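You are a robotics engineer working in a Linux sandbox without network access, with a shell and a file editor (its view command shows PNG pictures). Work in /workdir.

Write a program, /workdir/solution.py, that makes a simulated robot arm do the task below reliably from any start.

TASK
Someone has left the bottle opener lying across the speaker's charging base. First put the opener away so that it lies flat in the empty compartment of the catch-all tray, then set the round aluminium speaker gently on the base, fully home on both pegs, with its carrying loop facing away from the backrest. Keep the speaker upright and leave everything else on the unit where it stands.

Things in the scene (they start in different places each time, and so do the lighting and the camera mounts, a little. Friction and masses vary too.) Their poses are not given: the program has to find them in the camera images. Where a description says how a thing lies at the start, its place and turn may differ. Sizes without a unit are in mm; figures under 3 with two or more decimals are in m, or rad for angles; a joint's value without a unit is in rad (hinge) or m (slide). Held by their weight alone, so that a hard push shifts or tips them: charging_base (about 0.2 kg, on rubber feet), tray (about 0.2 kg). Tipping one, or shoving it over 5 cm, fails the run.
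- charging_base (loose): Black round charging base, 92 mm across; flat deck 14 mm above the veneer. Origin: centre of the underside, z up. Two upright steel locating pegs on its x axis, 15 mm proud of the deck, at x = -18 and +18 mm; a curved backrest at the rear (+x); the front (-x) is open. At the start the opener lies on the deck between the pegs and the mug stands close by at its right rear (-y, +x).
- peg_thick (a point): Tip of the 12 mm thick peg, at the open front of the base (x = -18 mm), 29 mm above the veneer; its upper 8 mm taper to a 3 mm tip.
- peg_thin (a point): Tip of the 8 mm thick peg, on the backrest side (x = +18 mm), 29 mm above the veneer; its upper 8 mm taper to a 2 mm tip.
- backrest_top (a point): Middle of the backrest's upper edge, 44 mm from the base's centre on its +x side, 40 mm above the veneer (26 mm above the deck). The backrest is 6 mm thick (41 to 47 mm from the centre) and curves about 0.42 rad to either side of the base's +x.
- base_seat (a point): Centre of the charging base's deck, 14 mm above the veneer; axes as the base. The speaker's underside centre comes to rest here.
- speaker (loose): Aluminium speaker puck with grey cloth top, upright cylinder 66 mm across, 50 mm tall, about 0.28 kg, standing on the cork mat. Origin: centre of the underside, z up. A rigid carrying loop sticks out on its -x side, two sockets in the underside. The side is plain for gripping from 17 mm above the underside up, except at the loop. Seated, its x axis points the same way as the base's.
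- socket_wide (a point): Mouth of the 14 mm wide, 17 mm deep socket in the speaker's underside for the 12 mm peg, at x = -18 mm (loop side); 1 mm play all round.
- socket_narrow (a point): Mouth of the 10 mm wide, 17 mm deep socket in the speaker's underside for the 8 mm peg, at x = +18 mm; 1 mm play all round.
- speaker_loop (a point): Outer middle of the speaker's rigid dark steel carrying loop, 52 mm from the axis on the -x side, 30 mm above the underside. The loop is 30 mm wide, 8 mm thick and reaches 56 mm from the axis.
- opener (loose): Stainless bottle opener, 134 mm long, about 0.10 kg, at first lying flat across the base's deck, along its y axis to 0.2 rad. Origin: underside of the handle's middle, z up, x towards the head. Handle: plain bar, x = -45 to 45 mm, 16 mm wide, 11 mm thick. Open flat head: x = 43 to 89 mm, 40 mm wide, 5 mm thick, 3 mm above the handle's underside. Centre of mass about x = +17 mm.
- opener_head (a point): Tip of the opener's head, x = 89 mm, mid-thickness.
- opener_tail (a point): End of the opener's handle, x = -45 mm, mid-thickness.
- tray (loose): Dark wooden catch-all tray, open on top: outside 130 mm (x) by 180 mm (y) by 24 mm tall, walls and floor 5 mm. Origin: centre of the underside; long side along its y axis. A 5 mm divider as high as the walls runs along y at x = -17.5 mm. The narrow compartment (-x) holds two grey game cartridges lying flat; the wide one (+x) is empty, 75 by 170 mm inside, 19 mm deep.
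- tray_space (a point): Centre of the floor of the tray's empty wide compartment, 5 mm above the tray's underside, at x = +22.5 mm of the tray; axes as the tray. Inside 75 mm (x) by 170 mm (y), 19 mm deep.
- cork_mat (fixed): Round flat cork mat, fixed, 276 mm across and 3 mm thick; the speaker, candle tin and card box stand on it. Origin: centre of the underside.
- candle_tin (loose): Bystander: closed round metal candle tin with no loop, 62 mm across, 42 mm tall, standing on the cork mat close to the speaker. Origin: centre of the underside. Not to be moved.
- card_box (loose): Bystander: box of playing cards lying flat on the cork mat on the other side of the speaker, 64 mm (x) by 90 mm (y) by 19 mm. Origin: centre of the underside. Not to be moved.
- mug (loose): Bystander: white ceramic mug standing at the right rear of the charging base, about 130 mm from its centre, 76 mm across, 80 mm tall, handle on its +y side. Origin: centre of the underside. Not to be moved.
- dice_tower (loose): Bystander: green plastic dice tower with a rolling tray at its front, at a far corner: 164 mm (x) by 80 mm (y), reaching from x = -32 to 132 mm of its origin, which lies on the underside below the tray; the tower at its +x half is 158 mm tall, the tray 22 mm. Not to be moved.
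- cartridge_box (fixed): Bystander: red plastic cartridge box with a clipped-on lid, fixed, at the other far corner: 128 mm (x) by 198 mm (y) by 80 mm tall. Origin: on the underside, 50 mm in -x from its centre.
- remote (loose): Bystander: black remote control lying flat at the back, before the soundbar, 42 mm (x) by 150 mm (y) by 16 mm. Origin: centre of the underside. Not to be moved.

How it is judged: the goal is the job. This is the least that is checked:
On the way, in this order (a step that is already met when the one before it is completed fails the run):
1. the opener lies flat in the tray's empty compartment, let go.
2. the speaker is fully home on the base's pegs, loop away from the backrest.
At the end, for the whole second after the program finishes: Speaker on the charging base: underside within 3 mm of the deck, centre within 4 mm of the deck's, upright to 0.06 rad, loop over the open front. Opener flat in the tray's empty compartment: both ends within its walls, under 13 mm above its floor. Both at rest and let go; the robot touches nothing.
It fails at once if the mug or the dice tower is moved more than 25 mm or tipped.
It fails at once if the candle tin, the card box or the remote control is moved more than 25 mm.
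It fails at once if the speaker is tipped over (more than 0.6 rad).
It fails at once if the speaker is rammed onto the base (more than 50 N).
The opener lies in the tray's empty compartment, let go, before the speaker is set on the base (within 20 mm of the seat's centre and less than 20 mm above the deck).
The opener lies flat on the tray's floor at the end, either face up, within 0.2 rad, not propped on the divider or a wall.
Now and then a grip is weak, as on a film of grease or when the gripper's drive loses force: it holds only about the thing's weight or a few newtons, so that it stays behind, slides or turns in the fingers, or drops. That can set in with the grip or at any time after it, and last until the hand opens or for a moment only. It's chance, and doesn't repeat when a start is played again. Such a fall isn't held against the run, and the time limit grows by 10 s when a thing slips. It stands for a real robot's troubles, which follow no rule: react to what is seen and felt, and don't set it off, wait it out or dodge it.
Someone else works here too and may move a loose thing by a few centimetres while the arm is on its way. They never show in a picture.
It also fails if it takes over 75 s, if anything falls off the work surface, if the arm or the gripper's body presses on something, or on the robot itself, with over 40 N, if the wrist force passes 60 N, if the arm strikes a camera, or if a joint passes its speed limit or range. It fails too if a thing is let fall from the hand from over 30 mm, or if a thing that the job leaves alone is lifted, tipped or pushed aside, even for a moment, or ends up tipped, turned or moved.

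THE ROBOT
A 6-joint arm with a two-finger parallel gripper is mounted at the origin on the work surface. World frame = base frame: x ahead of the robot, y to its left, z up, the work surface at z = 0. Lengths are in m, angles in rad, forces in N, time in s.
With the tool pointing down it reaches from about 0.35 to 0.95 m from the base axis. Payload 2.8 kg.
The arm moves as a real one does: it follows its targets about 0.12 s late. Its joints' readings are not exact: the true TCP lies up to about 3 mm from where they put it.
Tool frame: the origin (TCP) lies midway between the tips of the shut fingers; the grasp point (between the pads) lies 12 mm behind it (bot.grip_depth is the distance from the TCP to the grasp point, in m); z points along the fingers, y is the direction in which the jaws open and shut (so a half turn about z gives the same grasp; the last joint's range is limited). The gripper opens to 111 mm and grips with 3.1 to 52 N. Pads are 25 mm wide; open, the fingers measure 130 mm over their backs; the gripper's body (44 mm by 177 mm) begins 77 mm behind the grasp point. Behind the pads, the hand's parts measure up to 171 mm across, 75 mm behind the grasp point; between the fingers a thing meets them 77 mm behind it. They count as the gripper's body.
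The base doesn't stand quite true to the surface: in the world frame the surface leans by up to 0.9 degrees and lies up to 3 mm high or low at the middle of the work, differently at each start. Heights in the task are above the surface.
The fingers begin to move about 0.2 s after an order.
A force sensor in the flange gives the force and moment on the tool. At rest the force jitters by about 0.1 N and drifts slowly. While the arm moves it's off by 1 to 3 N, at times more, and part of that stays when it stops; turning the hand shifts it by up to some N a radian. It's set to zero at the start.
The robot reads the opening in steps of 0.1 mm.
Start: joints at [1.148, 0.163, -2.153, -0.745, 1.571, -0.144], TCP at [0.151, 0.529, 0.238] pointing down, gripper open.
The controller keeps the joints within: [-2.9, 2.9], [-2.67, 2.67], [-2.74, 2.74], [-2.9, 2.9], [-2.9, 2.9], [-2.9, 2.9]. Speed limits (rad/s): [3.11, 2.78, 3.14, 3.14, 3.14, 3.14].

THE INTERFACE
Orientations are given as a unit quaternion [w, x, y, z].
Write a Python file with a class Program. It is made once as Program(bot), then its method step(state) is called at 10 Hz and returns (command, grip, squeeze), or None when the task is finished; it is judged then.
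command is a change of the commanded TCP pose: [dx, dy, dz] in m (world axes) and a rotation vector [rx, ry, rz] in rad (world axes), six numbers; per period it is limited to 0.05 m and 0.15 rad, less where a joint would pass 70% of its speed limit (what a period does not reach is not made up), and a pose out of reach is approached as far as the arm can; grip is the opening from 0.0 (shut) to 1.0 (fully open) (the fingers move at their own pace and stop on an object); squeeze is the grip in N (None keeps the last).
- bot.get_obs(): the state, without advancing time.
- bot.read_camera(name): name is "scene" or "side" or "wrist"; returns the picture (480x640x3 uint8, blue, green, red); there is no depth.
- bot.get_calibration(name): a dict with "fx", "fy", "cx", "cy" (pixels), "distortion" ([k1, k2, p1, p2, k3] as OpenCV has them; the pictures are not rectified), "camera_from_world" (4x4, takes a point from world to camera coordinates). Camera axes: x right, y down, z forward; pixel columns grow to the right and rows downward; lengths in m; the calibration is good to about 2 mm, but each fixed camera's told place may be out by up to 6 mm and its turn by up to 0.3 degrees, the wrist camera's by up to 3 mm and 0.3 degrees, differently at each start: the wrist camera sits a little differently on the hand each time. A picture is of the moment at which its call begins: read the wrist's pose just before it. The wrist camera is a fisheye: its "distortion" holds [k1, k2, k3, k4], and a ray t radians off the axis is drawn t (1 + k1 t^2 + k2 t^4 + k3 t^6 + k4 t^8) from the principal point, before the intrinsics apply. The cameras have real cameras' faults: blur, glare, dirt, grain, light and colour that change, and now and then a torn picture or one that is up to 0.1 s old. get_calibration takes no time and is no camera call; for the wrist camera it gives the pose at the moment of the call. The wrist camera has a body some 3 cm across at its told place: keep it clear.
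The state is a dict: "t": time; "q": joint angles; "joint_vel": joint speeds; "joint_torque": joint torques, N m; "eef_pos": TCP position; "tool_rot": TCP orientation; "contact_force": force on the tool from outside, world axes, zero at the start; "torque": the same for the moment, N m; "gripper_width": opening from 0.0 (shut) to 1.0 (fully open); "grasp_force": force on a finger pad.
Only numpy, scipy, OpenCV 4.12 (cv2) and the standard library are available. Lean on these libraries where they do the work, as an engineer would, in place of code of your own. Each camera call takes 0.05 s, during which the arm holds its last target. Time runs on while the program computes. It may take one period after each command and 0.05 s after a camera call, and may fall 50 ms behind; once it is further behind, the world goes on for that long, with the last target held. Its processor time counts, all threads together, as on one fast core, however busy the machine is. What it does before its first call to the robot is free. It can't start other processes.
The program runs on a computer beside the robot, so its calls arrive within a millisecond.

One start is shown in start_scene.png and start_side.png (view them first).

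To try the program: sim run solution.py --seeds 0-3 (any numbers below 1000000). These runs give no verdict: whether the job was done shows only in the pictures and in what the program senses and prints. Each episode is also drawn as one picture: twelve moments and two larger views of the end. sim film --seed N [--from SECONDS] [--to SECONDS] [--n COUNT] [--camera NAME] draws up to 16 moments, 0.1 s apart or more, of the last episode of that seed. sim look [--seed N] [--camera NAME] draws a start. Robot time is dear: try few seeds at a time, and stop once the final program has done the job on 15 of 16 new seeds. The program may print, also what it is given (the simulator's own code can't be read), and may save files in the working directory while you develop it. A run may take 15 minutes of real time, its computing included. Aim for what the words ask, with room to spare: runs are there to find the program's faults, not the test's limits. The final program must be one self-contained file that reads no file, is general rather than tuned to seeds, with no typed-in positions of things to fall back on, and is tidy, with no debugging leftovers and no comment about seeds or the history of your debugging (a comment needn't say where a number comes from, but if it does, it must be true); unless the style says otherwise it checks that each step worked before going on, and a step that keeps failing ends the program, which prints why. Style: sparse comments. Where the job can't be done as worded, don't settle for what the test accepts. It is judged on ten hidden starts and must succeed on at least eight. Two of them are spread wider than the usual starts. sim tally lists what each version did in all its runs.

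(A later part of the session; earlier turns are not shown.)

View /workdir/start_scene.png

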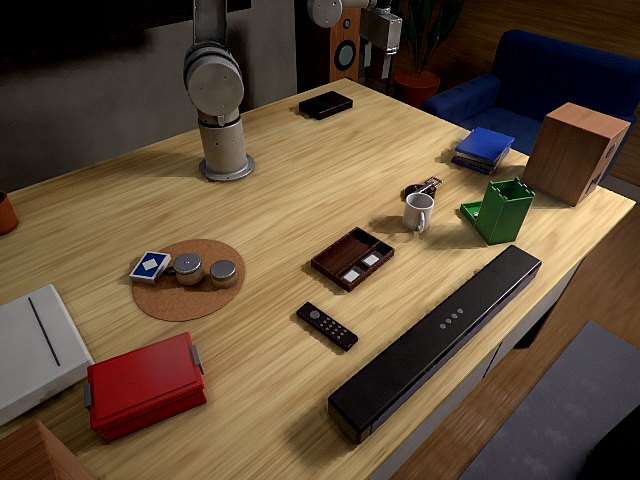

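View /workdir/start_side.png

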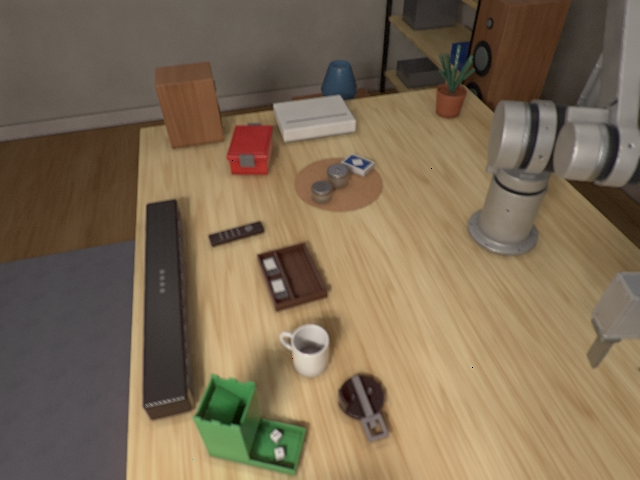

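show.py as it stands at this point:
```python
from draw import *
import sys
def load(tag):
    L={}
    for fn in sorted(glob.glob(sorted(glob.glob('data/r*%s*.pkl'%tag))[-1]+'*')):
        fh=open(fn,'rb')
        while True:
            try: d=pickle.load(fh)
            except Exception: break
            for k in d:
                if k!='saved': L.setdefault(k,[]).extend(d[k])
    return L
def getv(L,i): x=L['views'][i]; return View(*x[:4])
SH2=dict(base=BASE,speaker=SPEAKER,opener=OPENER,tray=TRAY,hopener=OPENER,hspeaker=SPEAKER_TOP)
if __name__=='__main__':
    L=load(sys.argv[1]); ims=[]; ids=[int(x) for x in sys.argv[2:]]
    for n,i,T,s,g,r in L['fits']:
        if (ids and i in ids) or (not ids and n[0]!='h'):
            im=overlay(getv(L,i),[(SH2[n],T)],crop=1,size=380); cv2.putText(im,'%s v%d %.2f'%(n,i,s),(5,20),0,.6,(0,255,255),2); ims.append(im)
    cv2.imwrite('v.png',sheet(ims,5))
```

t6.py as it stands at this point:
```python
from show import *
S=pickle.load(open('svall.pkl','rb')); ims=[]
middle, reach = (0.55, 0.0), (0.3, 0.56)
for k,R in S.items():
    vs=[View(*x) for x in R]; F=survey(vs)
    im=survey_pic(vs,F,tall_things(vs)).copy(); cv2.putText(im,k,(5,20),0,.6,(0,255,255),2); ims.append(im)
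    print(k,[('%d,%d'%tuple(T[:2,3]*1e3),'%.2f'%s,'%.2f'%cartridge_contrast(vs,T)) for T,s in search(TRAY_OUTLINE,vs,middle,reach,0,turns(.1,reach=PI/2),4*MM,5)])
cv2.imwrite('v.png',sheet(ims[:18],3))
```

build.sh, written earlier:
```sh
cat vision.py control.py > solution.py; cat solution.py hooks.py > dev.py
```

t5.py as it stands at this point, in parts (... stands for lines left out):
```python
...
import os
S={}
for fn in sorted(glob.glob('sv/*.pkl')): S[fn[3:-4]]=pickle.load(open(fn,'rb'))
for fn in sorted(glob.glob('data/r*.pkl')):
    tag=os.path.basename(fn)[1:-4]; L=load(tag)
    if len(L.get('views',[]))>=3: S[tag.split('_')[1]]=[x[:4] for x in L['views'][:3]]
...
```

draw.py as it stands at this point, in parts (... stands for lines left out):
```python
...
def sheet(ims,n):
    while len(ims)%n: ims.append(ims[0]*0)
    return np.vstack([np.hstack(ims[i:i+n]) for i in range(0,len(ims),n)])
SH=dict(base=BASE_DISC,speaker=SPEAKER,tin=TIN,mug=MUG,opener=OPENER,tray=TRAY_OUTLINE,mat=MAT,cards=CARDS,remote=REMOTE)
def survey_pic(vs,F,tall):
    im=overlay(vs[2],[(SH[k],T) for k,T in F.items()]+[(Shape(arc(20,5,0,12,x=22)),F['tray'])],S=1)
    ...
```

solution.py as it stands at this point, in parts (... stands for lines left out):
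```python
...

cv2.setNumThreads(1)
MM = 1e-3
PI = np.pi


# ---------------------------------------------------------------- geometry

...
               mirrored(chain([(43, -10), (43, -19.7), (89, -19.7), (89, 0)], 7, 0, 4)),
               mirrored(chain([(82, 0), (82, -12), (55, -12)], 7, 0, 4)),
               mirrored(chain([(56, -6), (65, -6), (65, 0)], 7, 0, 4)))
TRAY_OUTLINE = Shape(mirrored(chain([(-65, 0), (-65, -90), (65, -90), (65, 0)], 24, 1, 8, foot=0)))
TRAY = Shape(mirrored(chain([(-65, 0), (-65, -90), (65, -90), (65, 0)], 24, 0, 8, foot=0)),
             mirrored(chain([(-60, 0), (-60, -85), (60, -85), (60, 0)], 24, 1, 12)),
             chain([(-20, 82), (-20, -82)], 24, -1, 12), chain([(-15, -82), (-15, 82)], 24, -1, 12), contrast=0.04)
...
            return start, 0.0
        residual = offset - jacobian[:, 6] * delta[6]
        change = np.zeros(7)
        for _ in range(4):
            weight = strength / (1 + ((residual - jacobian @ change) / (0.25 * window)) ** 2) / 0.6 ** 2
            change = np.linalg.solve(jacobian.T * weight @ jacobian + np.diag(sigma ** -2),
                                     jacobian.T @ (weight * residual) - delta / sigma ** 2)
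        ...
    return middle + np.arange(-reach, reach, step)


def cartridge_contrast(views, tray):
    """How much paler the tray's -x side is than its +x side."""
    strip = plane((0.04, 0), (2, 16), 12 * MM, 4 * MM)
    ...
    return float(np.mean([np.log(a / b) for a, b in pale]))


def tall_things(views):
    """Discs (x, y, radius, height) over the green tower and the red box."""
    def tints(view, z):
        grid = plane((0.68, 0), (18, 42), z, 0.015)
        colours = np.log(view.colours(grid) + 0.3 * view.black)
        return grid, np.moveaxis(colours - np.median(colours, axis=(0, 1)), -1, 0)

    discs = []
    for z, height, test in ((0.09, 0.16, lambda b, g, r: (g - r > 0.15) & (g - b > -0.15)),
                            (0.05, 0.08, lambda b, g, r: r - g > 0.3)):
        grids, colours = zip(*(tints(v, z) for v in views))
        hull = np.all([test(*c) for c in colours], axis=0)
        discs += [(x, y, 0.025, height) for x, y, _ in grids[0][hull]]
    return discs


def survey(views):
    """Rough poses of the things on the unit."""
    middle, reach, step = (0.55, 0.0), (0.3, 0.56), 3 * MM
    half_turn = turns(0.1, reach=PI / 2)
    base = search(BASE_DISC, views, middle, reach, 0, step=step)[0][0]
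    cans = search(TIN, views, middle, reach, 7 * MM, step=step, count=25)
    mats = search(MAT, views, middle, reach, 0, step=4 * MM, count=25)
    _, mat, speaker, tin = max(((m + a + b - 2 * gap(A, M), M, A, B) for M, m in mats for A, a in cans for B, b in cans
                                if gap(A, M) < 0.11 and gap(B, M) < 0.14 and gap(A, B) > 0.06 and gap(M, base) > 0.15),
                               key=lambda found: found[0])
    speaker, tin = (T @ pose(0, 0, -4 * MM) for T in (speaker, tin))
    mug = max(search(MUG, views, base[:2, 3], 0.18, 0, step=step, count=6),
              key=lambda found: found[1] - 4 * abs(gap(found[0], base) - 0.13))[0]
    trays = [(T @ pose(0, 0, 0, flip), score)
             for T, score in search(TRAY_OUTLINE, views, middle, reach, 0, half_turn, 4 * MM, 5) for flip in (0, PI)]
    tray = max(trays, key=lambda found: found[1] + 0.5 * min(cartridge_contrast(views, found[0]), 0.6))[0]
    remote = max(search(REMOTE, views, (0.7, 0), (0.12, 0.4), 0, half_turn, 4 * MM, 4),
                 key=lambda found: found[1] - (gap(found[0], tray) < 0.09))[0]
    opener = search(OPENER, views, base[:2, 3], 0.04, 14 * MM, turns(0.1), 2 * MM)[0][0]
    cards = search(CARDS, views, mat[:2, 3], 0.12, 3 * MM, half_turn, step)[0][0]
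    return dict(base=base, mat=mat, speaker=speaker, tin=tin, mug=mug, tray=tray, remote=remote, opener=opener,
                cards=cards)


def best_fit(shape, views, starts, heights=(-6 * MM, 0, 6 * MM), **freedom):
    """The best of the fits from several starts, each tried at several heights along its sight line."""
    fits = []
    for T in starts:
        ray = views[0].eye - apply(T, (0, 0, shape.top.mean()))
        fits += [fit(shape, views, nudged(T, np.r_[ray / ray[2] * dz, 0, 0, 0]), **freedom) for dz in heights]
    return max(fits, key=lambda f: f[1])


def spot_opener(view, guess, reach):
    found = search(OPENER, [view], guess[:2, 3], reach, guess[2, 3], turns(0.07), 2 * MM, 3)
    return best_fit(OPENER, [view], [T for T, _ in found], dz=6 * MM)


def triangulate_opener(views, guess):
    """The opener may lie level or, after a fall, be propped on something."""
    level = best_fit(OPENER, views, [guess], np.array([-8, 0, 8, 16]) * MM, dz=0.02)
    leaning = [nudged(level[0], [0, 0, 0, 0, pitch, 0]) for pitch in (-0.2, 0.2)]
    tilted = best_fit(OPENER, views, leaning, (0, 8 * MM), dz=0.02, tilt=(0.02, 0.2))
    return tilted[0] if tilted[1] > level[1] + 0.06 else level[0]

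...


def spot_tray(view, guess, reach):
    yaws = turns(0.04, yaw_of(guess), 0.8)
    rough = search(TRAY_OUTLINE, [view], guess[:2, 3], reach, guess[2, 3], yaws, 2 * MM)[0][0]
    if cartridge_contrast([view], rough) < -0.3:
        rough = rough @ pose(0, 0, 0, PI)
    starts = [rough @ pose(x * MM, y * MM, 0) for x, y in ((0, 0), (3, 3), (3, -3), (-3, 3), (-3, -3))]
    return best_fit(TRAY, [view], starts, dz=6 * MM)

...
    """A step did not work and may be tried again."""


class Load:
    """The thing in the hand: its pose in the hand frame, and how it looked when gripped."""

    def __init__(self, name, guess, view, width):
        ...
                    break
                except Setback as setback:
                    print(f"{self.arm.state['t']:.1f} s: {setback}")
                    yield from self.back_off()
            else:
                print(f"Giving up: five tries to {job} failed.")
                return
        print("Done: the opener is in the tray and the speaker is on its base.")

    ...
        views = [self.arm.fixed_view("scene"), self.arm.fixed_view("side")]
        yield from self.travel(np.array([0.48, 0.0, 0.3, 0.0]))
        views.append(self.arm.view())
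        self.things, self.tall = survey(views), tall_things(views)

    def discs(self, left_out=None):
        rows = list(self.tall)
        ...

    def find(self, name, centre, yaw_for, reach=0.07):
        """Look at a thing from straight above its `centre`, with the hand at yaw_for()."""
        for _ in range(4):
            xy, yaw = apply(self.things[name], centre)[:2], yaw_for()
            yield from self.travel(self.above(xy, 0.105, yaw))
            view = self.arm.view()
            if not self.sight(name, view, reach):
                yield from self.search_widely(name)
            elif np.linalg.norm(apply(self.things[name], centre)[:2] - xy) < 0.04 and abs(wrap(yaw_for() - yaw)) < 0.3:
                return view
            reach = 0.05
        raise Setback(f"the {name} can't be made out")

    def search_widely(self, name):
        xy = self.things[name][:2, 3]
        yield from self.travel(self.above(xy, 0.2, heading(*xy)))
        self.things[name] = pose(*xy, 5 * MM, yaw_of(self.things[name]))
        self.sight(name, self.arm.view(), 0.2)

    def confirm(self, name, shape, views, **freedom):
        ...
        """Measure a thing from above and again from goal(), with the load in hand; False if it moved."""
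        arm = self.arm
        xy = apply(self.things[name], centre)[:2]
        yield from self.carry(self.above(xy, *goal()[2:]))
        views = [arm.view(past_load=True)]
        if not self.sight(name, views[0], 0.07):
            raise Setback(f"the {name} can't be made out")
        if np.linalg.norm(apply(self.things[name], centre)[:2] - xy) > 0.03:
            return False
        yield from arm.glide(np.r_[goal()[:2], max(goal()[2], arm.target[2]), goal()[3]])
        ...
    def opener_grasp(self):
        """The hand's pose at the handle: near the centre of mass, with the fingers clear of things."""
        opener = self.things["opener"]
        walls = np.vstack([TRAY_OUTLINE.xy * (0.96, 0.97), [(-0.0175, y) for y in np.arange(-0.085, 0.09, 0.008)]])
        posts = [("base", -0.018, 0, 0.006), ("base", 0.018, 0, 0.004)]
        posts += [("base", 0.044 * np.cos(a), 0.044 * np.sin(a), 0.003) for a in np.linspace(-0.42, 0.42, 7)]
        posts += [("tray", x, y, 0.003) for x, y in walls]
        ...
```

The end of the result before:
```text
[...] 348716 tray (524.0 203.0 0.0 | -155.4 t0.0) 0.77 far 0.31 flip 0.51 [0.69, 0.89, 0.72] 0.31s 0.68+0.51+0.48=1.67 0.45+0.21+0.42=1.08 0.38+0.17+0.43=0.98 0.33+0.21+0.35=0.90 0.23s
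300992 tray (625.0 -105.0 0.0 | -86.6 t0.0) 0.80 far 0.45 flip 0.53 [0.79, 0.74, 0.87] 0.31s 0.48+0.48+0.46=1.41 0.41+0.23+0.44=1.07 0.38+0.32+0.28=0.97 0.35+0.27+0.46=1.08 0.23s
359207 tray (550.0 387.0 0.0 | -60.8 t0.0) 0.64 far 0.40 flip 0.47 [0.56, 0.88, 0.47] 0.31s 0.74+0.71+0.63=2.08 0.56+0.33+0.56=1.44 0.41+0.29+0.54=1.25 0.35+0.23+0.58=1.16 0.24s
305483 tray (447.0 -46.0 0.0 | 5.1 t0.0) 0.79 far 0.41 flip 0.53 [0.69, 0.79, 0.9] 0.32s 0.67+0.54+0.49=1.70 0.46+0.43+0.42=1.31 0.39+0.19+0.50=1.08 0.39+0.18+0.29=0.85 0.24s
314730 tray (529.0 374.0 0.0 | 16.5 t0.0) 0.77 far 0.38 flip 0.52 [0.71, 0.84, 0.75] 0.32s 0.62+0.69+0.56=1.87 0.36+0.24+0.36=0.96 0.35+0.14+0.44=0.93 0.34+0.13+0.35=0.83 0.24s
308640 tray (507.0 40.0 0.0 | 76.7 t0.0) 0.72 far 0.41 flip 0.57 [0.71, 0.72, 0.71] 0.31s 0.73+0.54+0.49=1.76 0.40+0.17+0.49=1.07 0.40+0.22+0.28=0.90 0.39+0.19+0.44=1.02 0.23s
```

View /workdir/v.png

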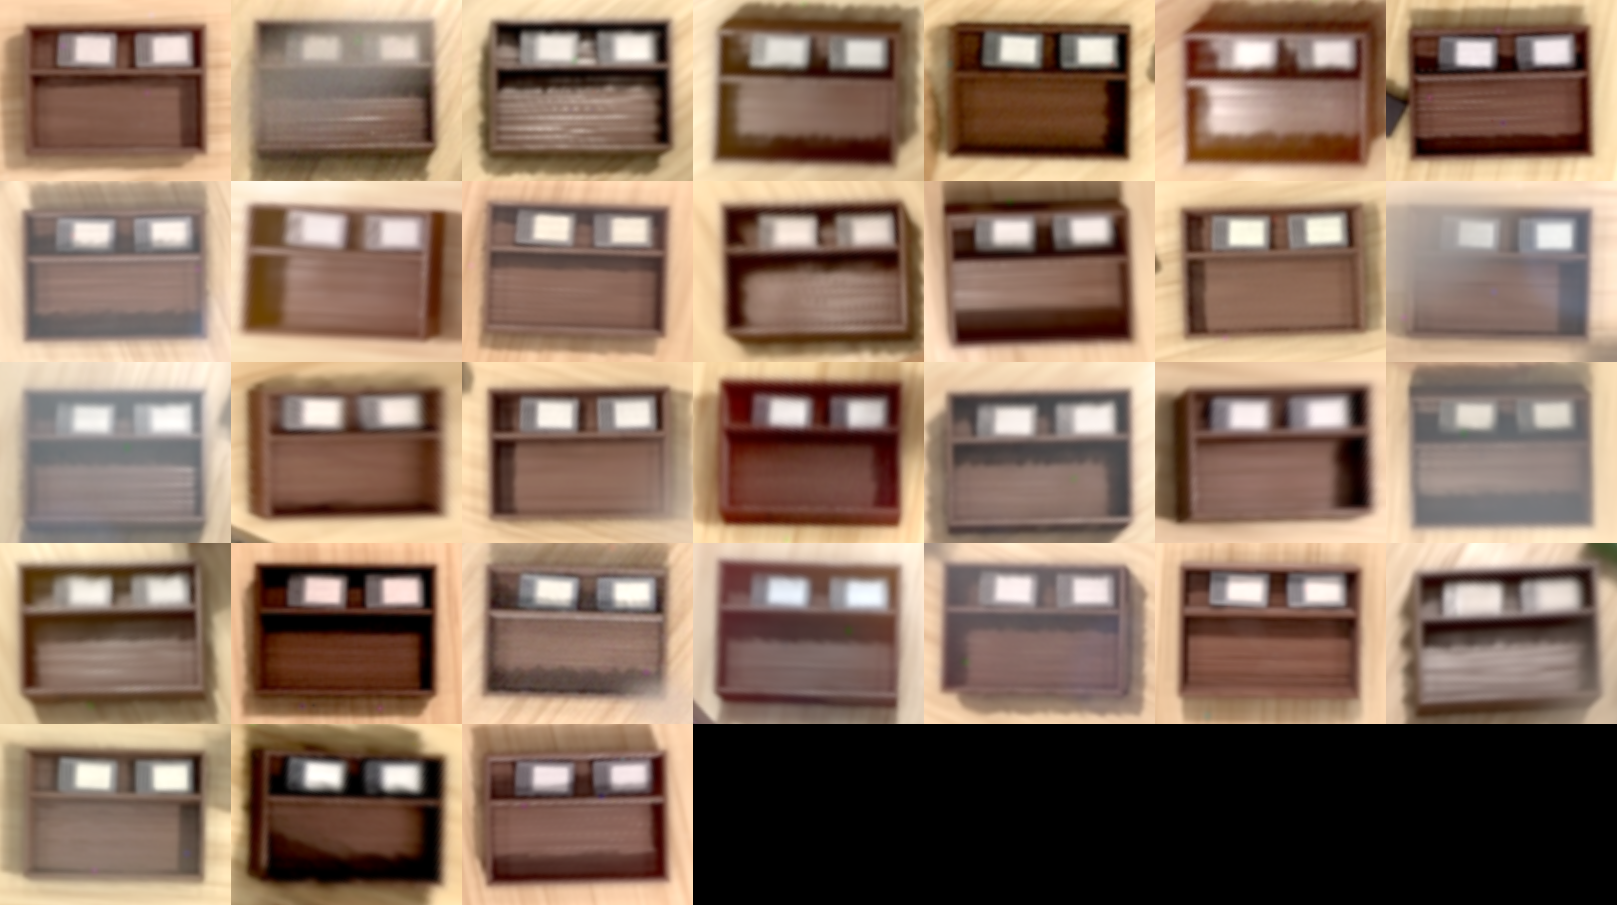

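```bash
cd /workdir && cp vision.py vision_v2.py && cp control.py control_v2.py && python3 - <<'E'
s=open('vision.py').read()
def sub(a,b):
    global s
    assert a in s,a
    s=s.replace(a,b)
def between(a,b,new):
    global s
    s=s[:s.index(a)]+new+s[s.index(b):]
between('TRAY_OUTLINE = ','TRAY = Shape','''LABELLED_TRAY = Shape(mirrored(chain([(-65, 0), (-65, -90), (65, -90), (65, 0)], 24, 1, 10, foot=0)),
                      *(chain([(-54, y), (-26, y), (-26, y + 40), (-54, y + 40), (-54, y)], 13, -1, 7)
                        for y in (-44, 34)))  # the outline and the cartridges' white labels
''')
between('def cartridge_contrast','def best_fit','''def tall_things(views):
    """Discs (x, y, radius, height) over the green tower and the red box."""
    discs = []
    for z, height, tint in ((0.09, 0.16, lambda b, g, r: (g - r) * (g - b > -0.15) / 0.15),
                            (0.05, 0.08, lambda b, g, r: (r - g) / 0.3)):
        grid, tints = plane((0.68, 0), (18, 42), z, 0.015), []
        for view in views:
            colours = np.log(view.colours(grid) + 0.3 * view.black)
            framed = np.all(np.abs(view.project(grid) - (320, 240)) < (320, 240), axis=-1)
            tints.append(np.where(framed, tint(*np.moveaxis(colours - np.median(colours, axis=(0, 1)), -1, 0)), 1))
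        weakest, second = np.sort(tints, axis=0)[:2]  # glare may wash one view out
        discs += [(x, y, 0.025, height) for x, y, _ in grid[(weakest > 0.4) & (second >= 1)]]
    return discs


def survey_base(views):
    """The base, and the mug that stands by it."""
    pairs = [(b + m - 4 * abs(gap(M, B) - 0.13), B, M)
             for B, b in search(BASE_DISC, views, *UNIT, 0, step=3 * MM, count=4)
             for M, m in search(MUG, views, B[:2, 3], 0.18, 0, step=3 * MM, count=6)]
    return max(pairs, key=lambda found: found[0])[1:]


def survey_mat(views, base):
    """The mat, and the speaker and the tin that stand on it."""
    cans = search(TIN, views, *UNIT, 7 * MM, step=3 * MM, count=25)
    mats = search(MAT, views, *UNIT, 0, step=4 * MM, count=25)
    _, mat, speaker, tin = max(((m + a + b - 2 * gap(A, M), M, A, B) for M, m in mats for A, a in cans for B, b in cans
                                if gap(A, M) < 0.11 and gap(B, M) < 0.14 and gap(A, B) > 0.06 and gap(M, base) > 0.15),
                               key=lambda found: found[0])
    return mat, speaker @ pose(0, 0, -4 * MM), tin @ pose(0, 0, -4 * MM)


def survey_tray(views):
    """Each view is matched on its own, as the tray may have been moved between them."""
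    rough = []
    for group in [views] + [[view] for view in views]:
        rough += [T for T, _ in search(LABELLED_TRAY, group, *UNIT, 0, turns(0.1), 4 * MM, len(group))
                  if all(gap(T, R) > 0.015 for R in rough)]
    matches = [[search(LABELLED_TRAY, [v], T[:2, 3], 0.04, 0, turns(0.05, yaw_of(T) + flip, 0.17), 3 * MM)[0]
                for v in views] for T in rough for flip in (0, PI)]
    return max(matches, key=lambda match: sum(score for _, score in match))[-1][0]


def survey(views):
    """Rough poses of the things on the unit; the last view is the latest."""
    half_turn = turns(0.1, reach=PI / 2)
    base, mug = survey_base(views)
    mat, speaker, tin = survey_mat(views, base)
    tray = survey_tray(views)
    remote = max(search(REMOTE, views, (0.7, 0), (0.12, 0.4), 0, half_turn, 4 * MM, 8),
                 key=lambda found: found[1] - (gap(found[0], tray) < 0.09) - (gap(found[0], base) < 0.07))[0]
    opener = search(OPENER, views, base[:2, 3], 0.04, 14 * MM, turns(0.1), 2 * MM)[0][0]
    cards = search(CARDS, views, mat[:2, 3], 0.12, 3 * MM, half_turn, 3 * MM)[0][0]
    return dict(base=base, mat=mat, speaker=speaker, tin=tin, mug=mug, tray=tray, remote=remote, opener=opener,
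                cards=cards)


''')
sub('''    yaws = turns(0.04, yaw_of(guess), 0.8)
    rough = search(TRAY_OUTLINE, [view], guess[:2, 3], reach, guess[2, 3], yaws, 2 * MM)[0][0]
    if cartridge_contrast([view], rough) < -0.3:
        rough = rough @ pose(0, 0, 0, PI)
''','''    rough = search(LABELLED_TRAY, [view], guess[:2, 3], reach, guess[2, 3], turns(0.04), 2 * MM)[0][0]
''')
sub('PI = np.pi\n','PI = np.pi\nUNIT = (0.55, 0.0), (0.3, 0.56)  # middle and half size of the area searched\n')
open('vision.py','w').write(s)
s=open('control.py').read()
sub('''        walls = np.vstack([TRAY_OUTLINE.xy * (0.96, 0.97), [(-0.0175, y) for y in np.arange(-0.085, 0.09, 0.008)]])
''','''        walls = chain([(-17.5, -87.5), (-62.5, -87.5), (-62.5, 87.5), (62.5, 87.5), (62.5, -87.5), (-17.5, -87.5),
                       (-17.5, 87.5)], 24, 0, 8)[:, :2] * MM
''')
sub('''class Load:
''','''class Lost(Setback):
    """A thing is not where it was thought to be."""


class Load:
''')
sub('''                    yield from self.back_off()
''','''                    yield from self.back_off()
                    if isinstance(setback, Lost):
                        yield from self.look_around()
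''')
sub('''        self.things, self.tall = survey(views), tall_things(views)
''','''        self.things.update((name, T) for name, T in survey(views).items() if name not in self.sighted)
        self.tall = self.tall or tall_things(views)
''')
sub('''        raise Setback(f"the {name} can't be made out")

    def search_widely''','''        raise Lost(f"the {name} can't be made out")

    def search_widely''')
sub('''        yield from self.carry(self.above(xy, *goal()[2:]))
        views = [arm.view(past_load=True)]
        if not self.sight(name, views[0], 0.07):
            raise Setback(f"the {name} can't be made out")
''','''        for lift, reach in ((0, 0.07), (0.05, 0.15)):
            yield from self.carry(self.above(xy, goal()[2] + lift, goal()[3]))
            views = [arm.view(past_load=True)]
            if self.sight(name, views[0], reach):
                break
        else:
            raise Lost(f"the {name} can't be made out")
''')
sub('''        for _ in range(4):
            xy, yaw = apply(self.things[name], centre)[:2], yaw_for()''','''        misses = 0
        for _ in range(4):
            xy, yaw = apply(self.things[name], centre)[:2], yaw_for()''')
sub('''                yield from self.search_widely(name)
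''','''                misses += not (yield from self.search_widely(name))
                if misses == 2:
                    break
''')
sub("        self.sight(name, self.arm.view(), 0.2)","        return self.sight(name, self.arm.view(), 0.2)")
open('control.py','w').write(s)
E
sed -i 's/tray=TRAY_OUTLINE/tray=LABELLED_TRAY/' draw.py; sh build.sh; awk 'length>120' solution.py; grep -n TRAY_OUTLINE solution.py
cat > t6.py <<'E'
from show import *
import vision_v2 as o, os
S=pickle.load(open('svall.pkl','rb')); ims=[]
for k,R in S.items():
    vs=[View(*x) for x in R]; t=time.process_time(); F=survey(vs); tall=tall_things(vs); t=time.process_time()-t
    im=survey_pic(vs,F,tall).copy(); cv2.putText(im,k,(5,20),0,.6,(0,255,255),2); ims.append(cv2.resize(im,None,fx=.75,fy=.75,interpolation=cv2.INTER_AREA))
    G=o.survey(vs); a=np.array(tall)
    print(k,'%.2fs'%t,{n:round(gap(F[n],G[n])*1e3) for n in F if gap(F[n],G[n])>.02},(a[:,3]>.1).sum(),(a[:,3]<.1).sum(),len(o.tall_things(vs)))
cv2.imwrite('v.png',sheet(ims,4))
for fn in sorted(glob.glob('data/r*.pkl')):
    tag=os.path.basename(fn)[1:-4]; L=load(tag)
    for n,i,T,s,g,r in L.get('fits',[]):
        if n=='tray' and g is not None:
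            v=getv(L,i); t=time.process_time(); A,a=spot_tray(v,g,r); t=time.process_time()-t; B,b=o.spot_tray(v,g,r)
            fl=search(LABELLED_TRAY,[v],g[:2,3],r,g[2,3],turns(.04,yaw_of(A)+PI,2.5),2*MM)[0][1]; ok=search(LABELLED_TRAY,[v],g[:2,3],r,g[2,3],turns(.04,yaw_of(A),.3),2*MM)[0][1]
            print(tag,i,f(A),'%.2f'%a,f(B),'%.2f'%b,' %.2f vs %.2f  %.2fs'%(ok,fl,t))
E
python3 t6.py
```

View /workdir/v.png

```text
304893 0.77s {} 95 134 149
305805 0.69s {} 43 68 71
309931 0.72s {'remote': 413} 65 149 158
315301 0.74s {} 67 77 65
315681 0.68s {} 92 123 151
320085 0.71s {'tray': 597} 98 136 147
320569 0.72s {} 50 162 156
329164 0.70s {} 92 63 43
329516 0.69s {} 130 114 164
331103 0.71s {} 61 121 106
332271 0.73s {} 77 146 166
338000 0.68s {} 89 136 156
340028 0.63s {} 61 131 135
348534 0.66s {'tray': 31} 102 67 64
351544 0.69s {'tray': 49} 53 108 86
360858 0.65s {} 75 140 147
366759 0.67s {} 50 128 149
34065 0.68s {} 42 149 107
325527 0.75s {'tray': 21} 94 107 167
320813 0.80s {'tray': 39} 86 110 141
321462 0.75s {} 105 102 108
323049 0.69s {} 64 168 136
334842 0.71s {} 87 139 170
337492 0.67s {} 85 113 164
335780 0.68s {} 90 124 160
348716 0.68s {} 90 89 99
300992 0.74s {} 83 111 162
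359207 0.66s {} 63 116 154
305483 0.68s {} 64 127 148
314730 0.67s {} 99 109 139
308640 0.67s {} 71 48 45
223570_34065 20 (478.5 347.3 -1.4 | -81.1 t0.0) 0.76 (478.4 347.3 -1.6 | -81.1 t0.0) 0.75  0.89 vs 0.60  0.17s
223570_34065 21 (477.4 346.8 -2.8 | -81.2 t0.0) 0.74 (483.3 347.7 -2.7 | -81.1 t0.0) 0.74  0.95 vs 0.62  0.14s
223783_320813 17 (334.9 388.5 -5.0 | 6.2 t0.0) 0.74 (334.9 388.5 -4.9 | 6.2 t0.0) 0.74  0.88 vs 0.68  0.16s
223783_320813 23 (335.0 389.0 -4.4 | 6.2 t0.0) 0.78 (335.0 388.9 -4.4 | 6.2 t0.0) 0.78  0.77 vs 0.55  0.15s
223783_320813 26 (334.8 388.5 -4.8 | 6.2 t0.0) 0.81 (334.8 388.5 -4.8 | 6.2 t0.0) 0.82  0.93 vs 0.59  0.13s
223783_321462 27 (447.0 267.9 0.7 | 97.5 t0.0) 0.67 (447.0 267.9 0.7 | 97.5 t0.0) 0.67  0.72 vs 0.53  0.16s
223783_321462 30 (446.2 268.1 0.2 | 97.6 t0.0) 0.70 (446.2 268.1 0.2 | 97.6 t0.0) 0.70  0.81 vs 0.54  0.14s
223783_325527 24 (436.8 232.7 3.8 | -34.0 t0.0) 0.66 (436.8 233.0 3.6 | -34.1 t0.0) 0.67  0.82 vs 0.52  0.16s
223783_325527 27 (436.5 232.7 2.6 | -34.2 t0.0) 0.66 (436.6 232.7 2.6 | -34.2 t0.0) 0.67  0.88 vs 0.48  0.14s
223898_325527 20 (436.2 234.1 1.4 | -33.8 t0.0) 0.65 (436.4 233.6 2.0 | -34.0 t0.0) 0.65  0.83 vs 0.54  0.16s
223898_325527 23 (436.7 233.0 3.5 | -34.1 t0.0) 0.66 (436.7 233.0 3.4 | -34.1 t0.0) 0.67  0.88 vs 0.54  0.14s
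223909_323049 26 (521.2 315.1 -2.7 | -113.9 t0.0) 0.62 (524.0 315.4 -8.4 | -113.8 t0.0) 0.61  0.71 vs 0.51  0.17s
223909_323049 29 (517.0 310.0 -9.2 | -113.7 t0.0) 0.65 (517.0 310.0 -9.3 | -113.7 t0.0) 0.65  0.88 vs 0.51  0.15s
223912_334842 26 (531.0 100.5 -3.2 | -95.4 t0.0) 0.65 (531.0 100.5 -3.1 | -95.4 t0.0) 0.65  0.80 vs 0.57  0.16s
223912_334842 29 (530.8 107.9 -4.8 | -95.8 t0.0) 0.59 (530.8 107.9 -4.8 | -95.8 t0.0) 0.59  0.88 vs 0.63  0.14s
223914_337492 18 (639.3 34.0 -7.4 | 126.4 t0.0) 0.63 (639.2 34.0 -7.3 | 126.4 t0.0) 0.63  0.81 vs 0.55  0.15s
223914_337492 21 (631.0 36.5 -10.9 | 126.3 t0.0) 0.65 (627.6 34.1 -10.5 | 126.3 t0.0) 0.65  0.78 vs 0.55  0.14s
224131_335780 22 (433.0 246.2 1.9 | -79.2 t0.0) 0.72 (435.0 248.8 -3.0 | -79.3 t0.0) 0.62  0.81 vs 0.49  0.17s
224131_335780 25 (432.7 245.8 1.5 | -79.3 t0.0) 0.71 (432.7 245.8 1.6 | -79.3 t0.0) 0.71  0.89 vs 0.48  0.16s
224132_348716 24 (505.9 198.0 -2.6 | -156.5 t0.0) 0.68 (505.9 198.1 -2.5 | -156.5 t0.0) 0.67  0.88 vs 0.57  0.20s
224132_348716 27 (506.7 201.7 -10.5 | -156.4 t0.0) 0.66 (506.7 201.7 -10.4 | -156.4 t0.0) 0.66  0.82 vs 0.54  0.14s
224133_300992 30 (636.7 -86.0 -7.6 | -87.2 t0.0) 0.62 (636.7 -86.0 -7.6 | -87.2 t0.0) 0.62  0.71 vs 0.56  0.16s
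224133_300992 33 (635.9 -86.1 -9.4 | -87.4 t0.0) 0.69 (630.9 -86.3 -9.3 | -87.3 t0.0) 0.69  0.85 vs 0.47  0.14s
224134_359207 25 (555.8 379.5 -0.0 | -58.2 t0.0) 0.73 (555.8 379.5 -0.1 | -58.1 t0.0) 0.73  0.82 vs 0.53  0.15s
224134_359207 28 (556.4 382.1 -7.6 | -58.1 t0.0) 0.67 (556.4 382.1 -7.6 | -58.1 t0.0) 0.67  0.86 vs 0.56  0.13s
224455_300992 29 (636.5 -85.8 -8.3 | -87.2 t0.0) 0.64 (636.5 -85.9 -8.3 | -87.2 t0.0) 0.64  0.71 vs 0.56  0.17s
224455_300992 32 (631.0 -86.4 -9.1 | -87.3 t0.0) 0.69 (631.1 -86.4 -9.0 | -87.3 t0.0) 0.69  0.86 vs 0.53  0.16s
224622_348716 32 (507.8 198.6 -1.7 | -156.5 t0.0) 0.61 (507.7 198.6 -1.8 | -156.6 t0.0) 0.62  0.79 vs 0.57  0.17s
224622_348716 35 (509.6 202.1 -10.4 | -156.4 t0.0) 0.64 (509.6 202.1 -10.4 | -156.4 t0.0) 0.65  0.81 vs 0.54  0.15s
224924_300992 29 (631.8 -86.3 -7.8 | -87.3 t0.0) 0.61 (636.6 -86.0 -7.9 | -87.3 t0.0) 0.61  0.72 vs 0.56  0.16s
224924_300992 32 (631.2 -86.3 -9.2 | -87.3 t0.0) 0.70 (631.2 -86.4 -9.1 | -87.3 t0.0) 0.70  0.87 vs 0.50  0.13s
224931_314730 25 (531.7 374.0 -2.0 | 15.1 t0.0) 0.56 (531.9 374.3 -2.2 | 15.9 t0.0) 0.51  0.78 vs 0.52  0.17s
224931_314730 28 (531.8 373.5 -0.8 | 14.7 t0.0) 0.61 (531.7 373.5 -0.8 | 14.7 t0.0) 0.61  0.88 vs 0.64  0.15s
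225090_305483 28 (452.2 -47.7 -6.6 | 4.0 t0.0) 0.75 (452.2 -47.7 -6.6 | 4.1 t0.0) 0.76  0.87 vs 0.63  0.16s
225090_305483 31 (452.9 -47.5 -6.4 | 4.2 t0.0) 0.70 (452.9 -47.5 -6.4 | 4.2 t0.0) 0.70  0.93 vs 0.68  0.13s
225090_320813 20 (335.0 388.5 -4.9 | 6.2 t0.0) 0.73 (335.0 388.6 -4.9 | 6.2 t0.0) 0.73  0.87 vs 0.66  0.16s
225090_320813 26 (334.9 389.1 -4.5 | 6.3 t0.0) 0.78 (334.9 389.1 -4.5 | 6.2 t0.0) 0.77  0.85 vs 0.64  0.15s
225090_320813 29 (335.1 388.4 -4.8 | 6.2 t0.0) 0.81 (335.1 388.4 -4.8 | 6.2 t0.0) 0.82  0.94 vs 0.75  0.13s
225090_334842 37 (530.9 100.1 -3.5 | -95.4 t0.0) 0.66 (530.8 100.2 -3.5 | -95.4 t0.0) 0.65  0.78 vs 0.59  0.16s
225090_334842 40 (530.3 100.0 -4.7 | -95.6 t0.0) 0.62 (530.3 100.0 -4.7 | -95.6 t0.0) 0.62  0.88 vs 0.65  0.13s
225759_308640 28 (510.9 43.0 0.2 | 77.8 t0.0) 0.66 (510.9 43.0 0.2 | 77.8 t0.0) 0.66  0.79 vs 0.66  0.16s
225759_308640 31 (509.8 42.8 -1.0 | 77.8 t0.0) 0.64 (509.8 42.8 -1.0 | 77.8 t0.0) 0.64  0.85 vs 0.66  0.14s
226253_308640 28 (511.9 42.9 0.7 | 77.8 t0.0) 0.65 (511.9 42.9 0.6 | 77.9 t0.0) 0.66  0.79 vs 0.66  0.16s
226253_308640 31 (506.7 45.0 -11.1 | 77.8 t0.0) 0.64 (506.6 45.0 -11.3 | 77.8 t0.0) 0.65  0.84 vs 0.65  0.14s
```

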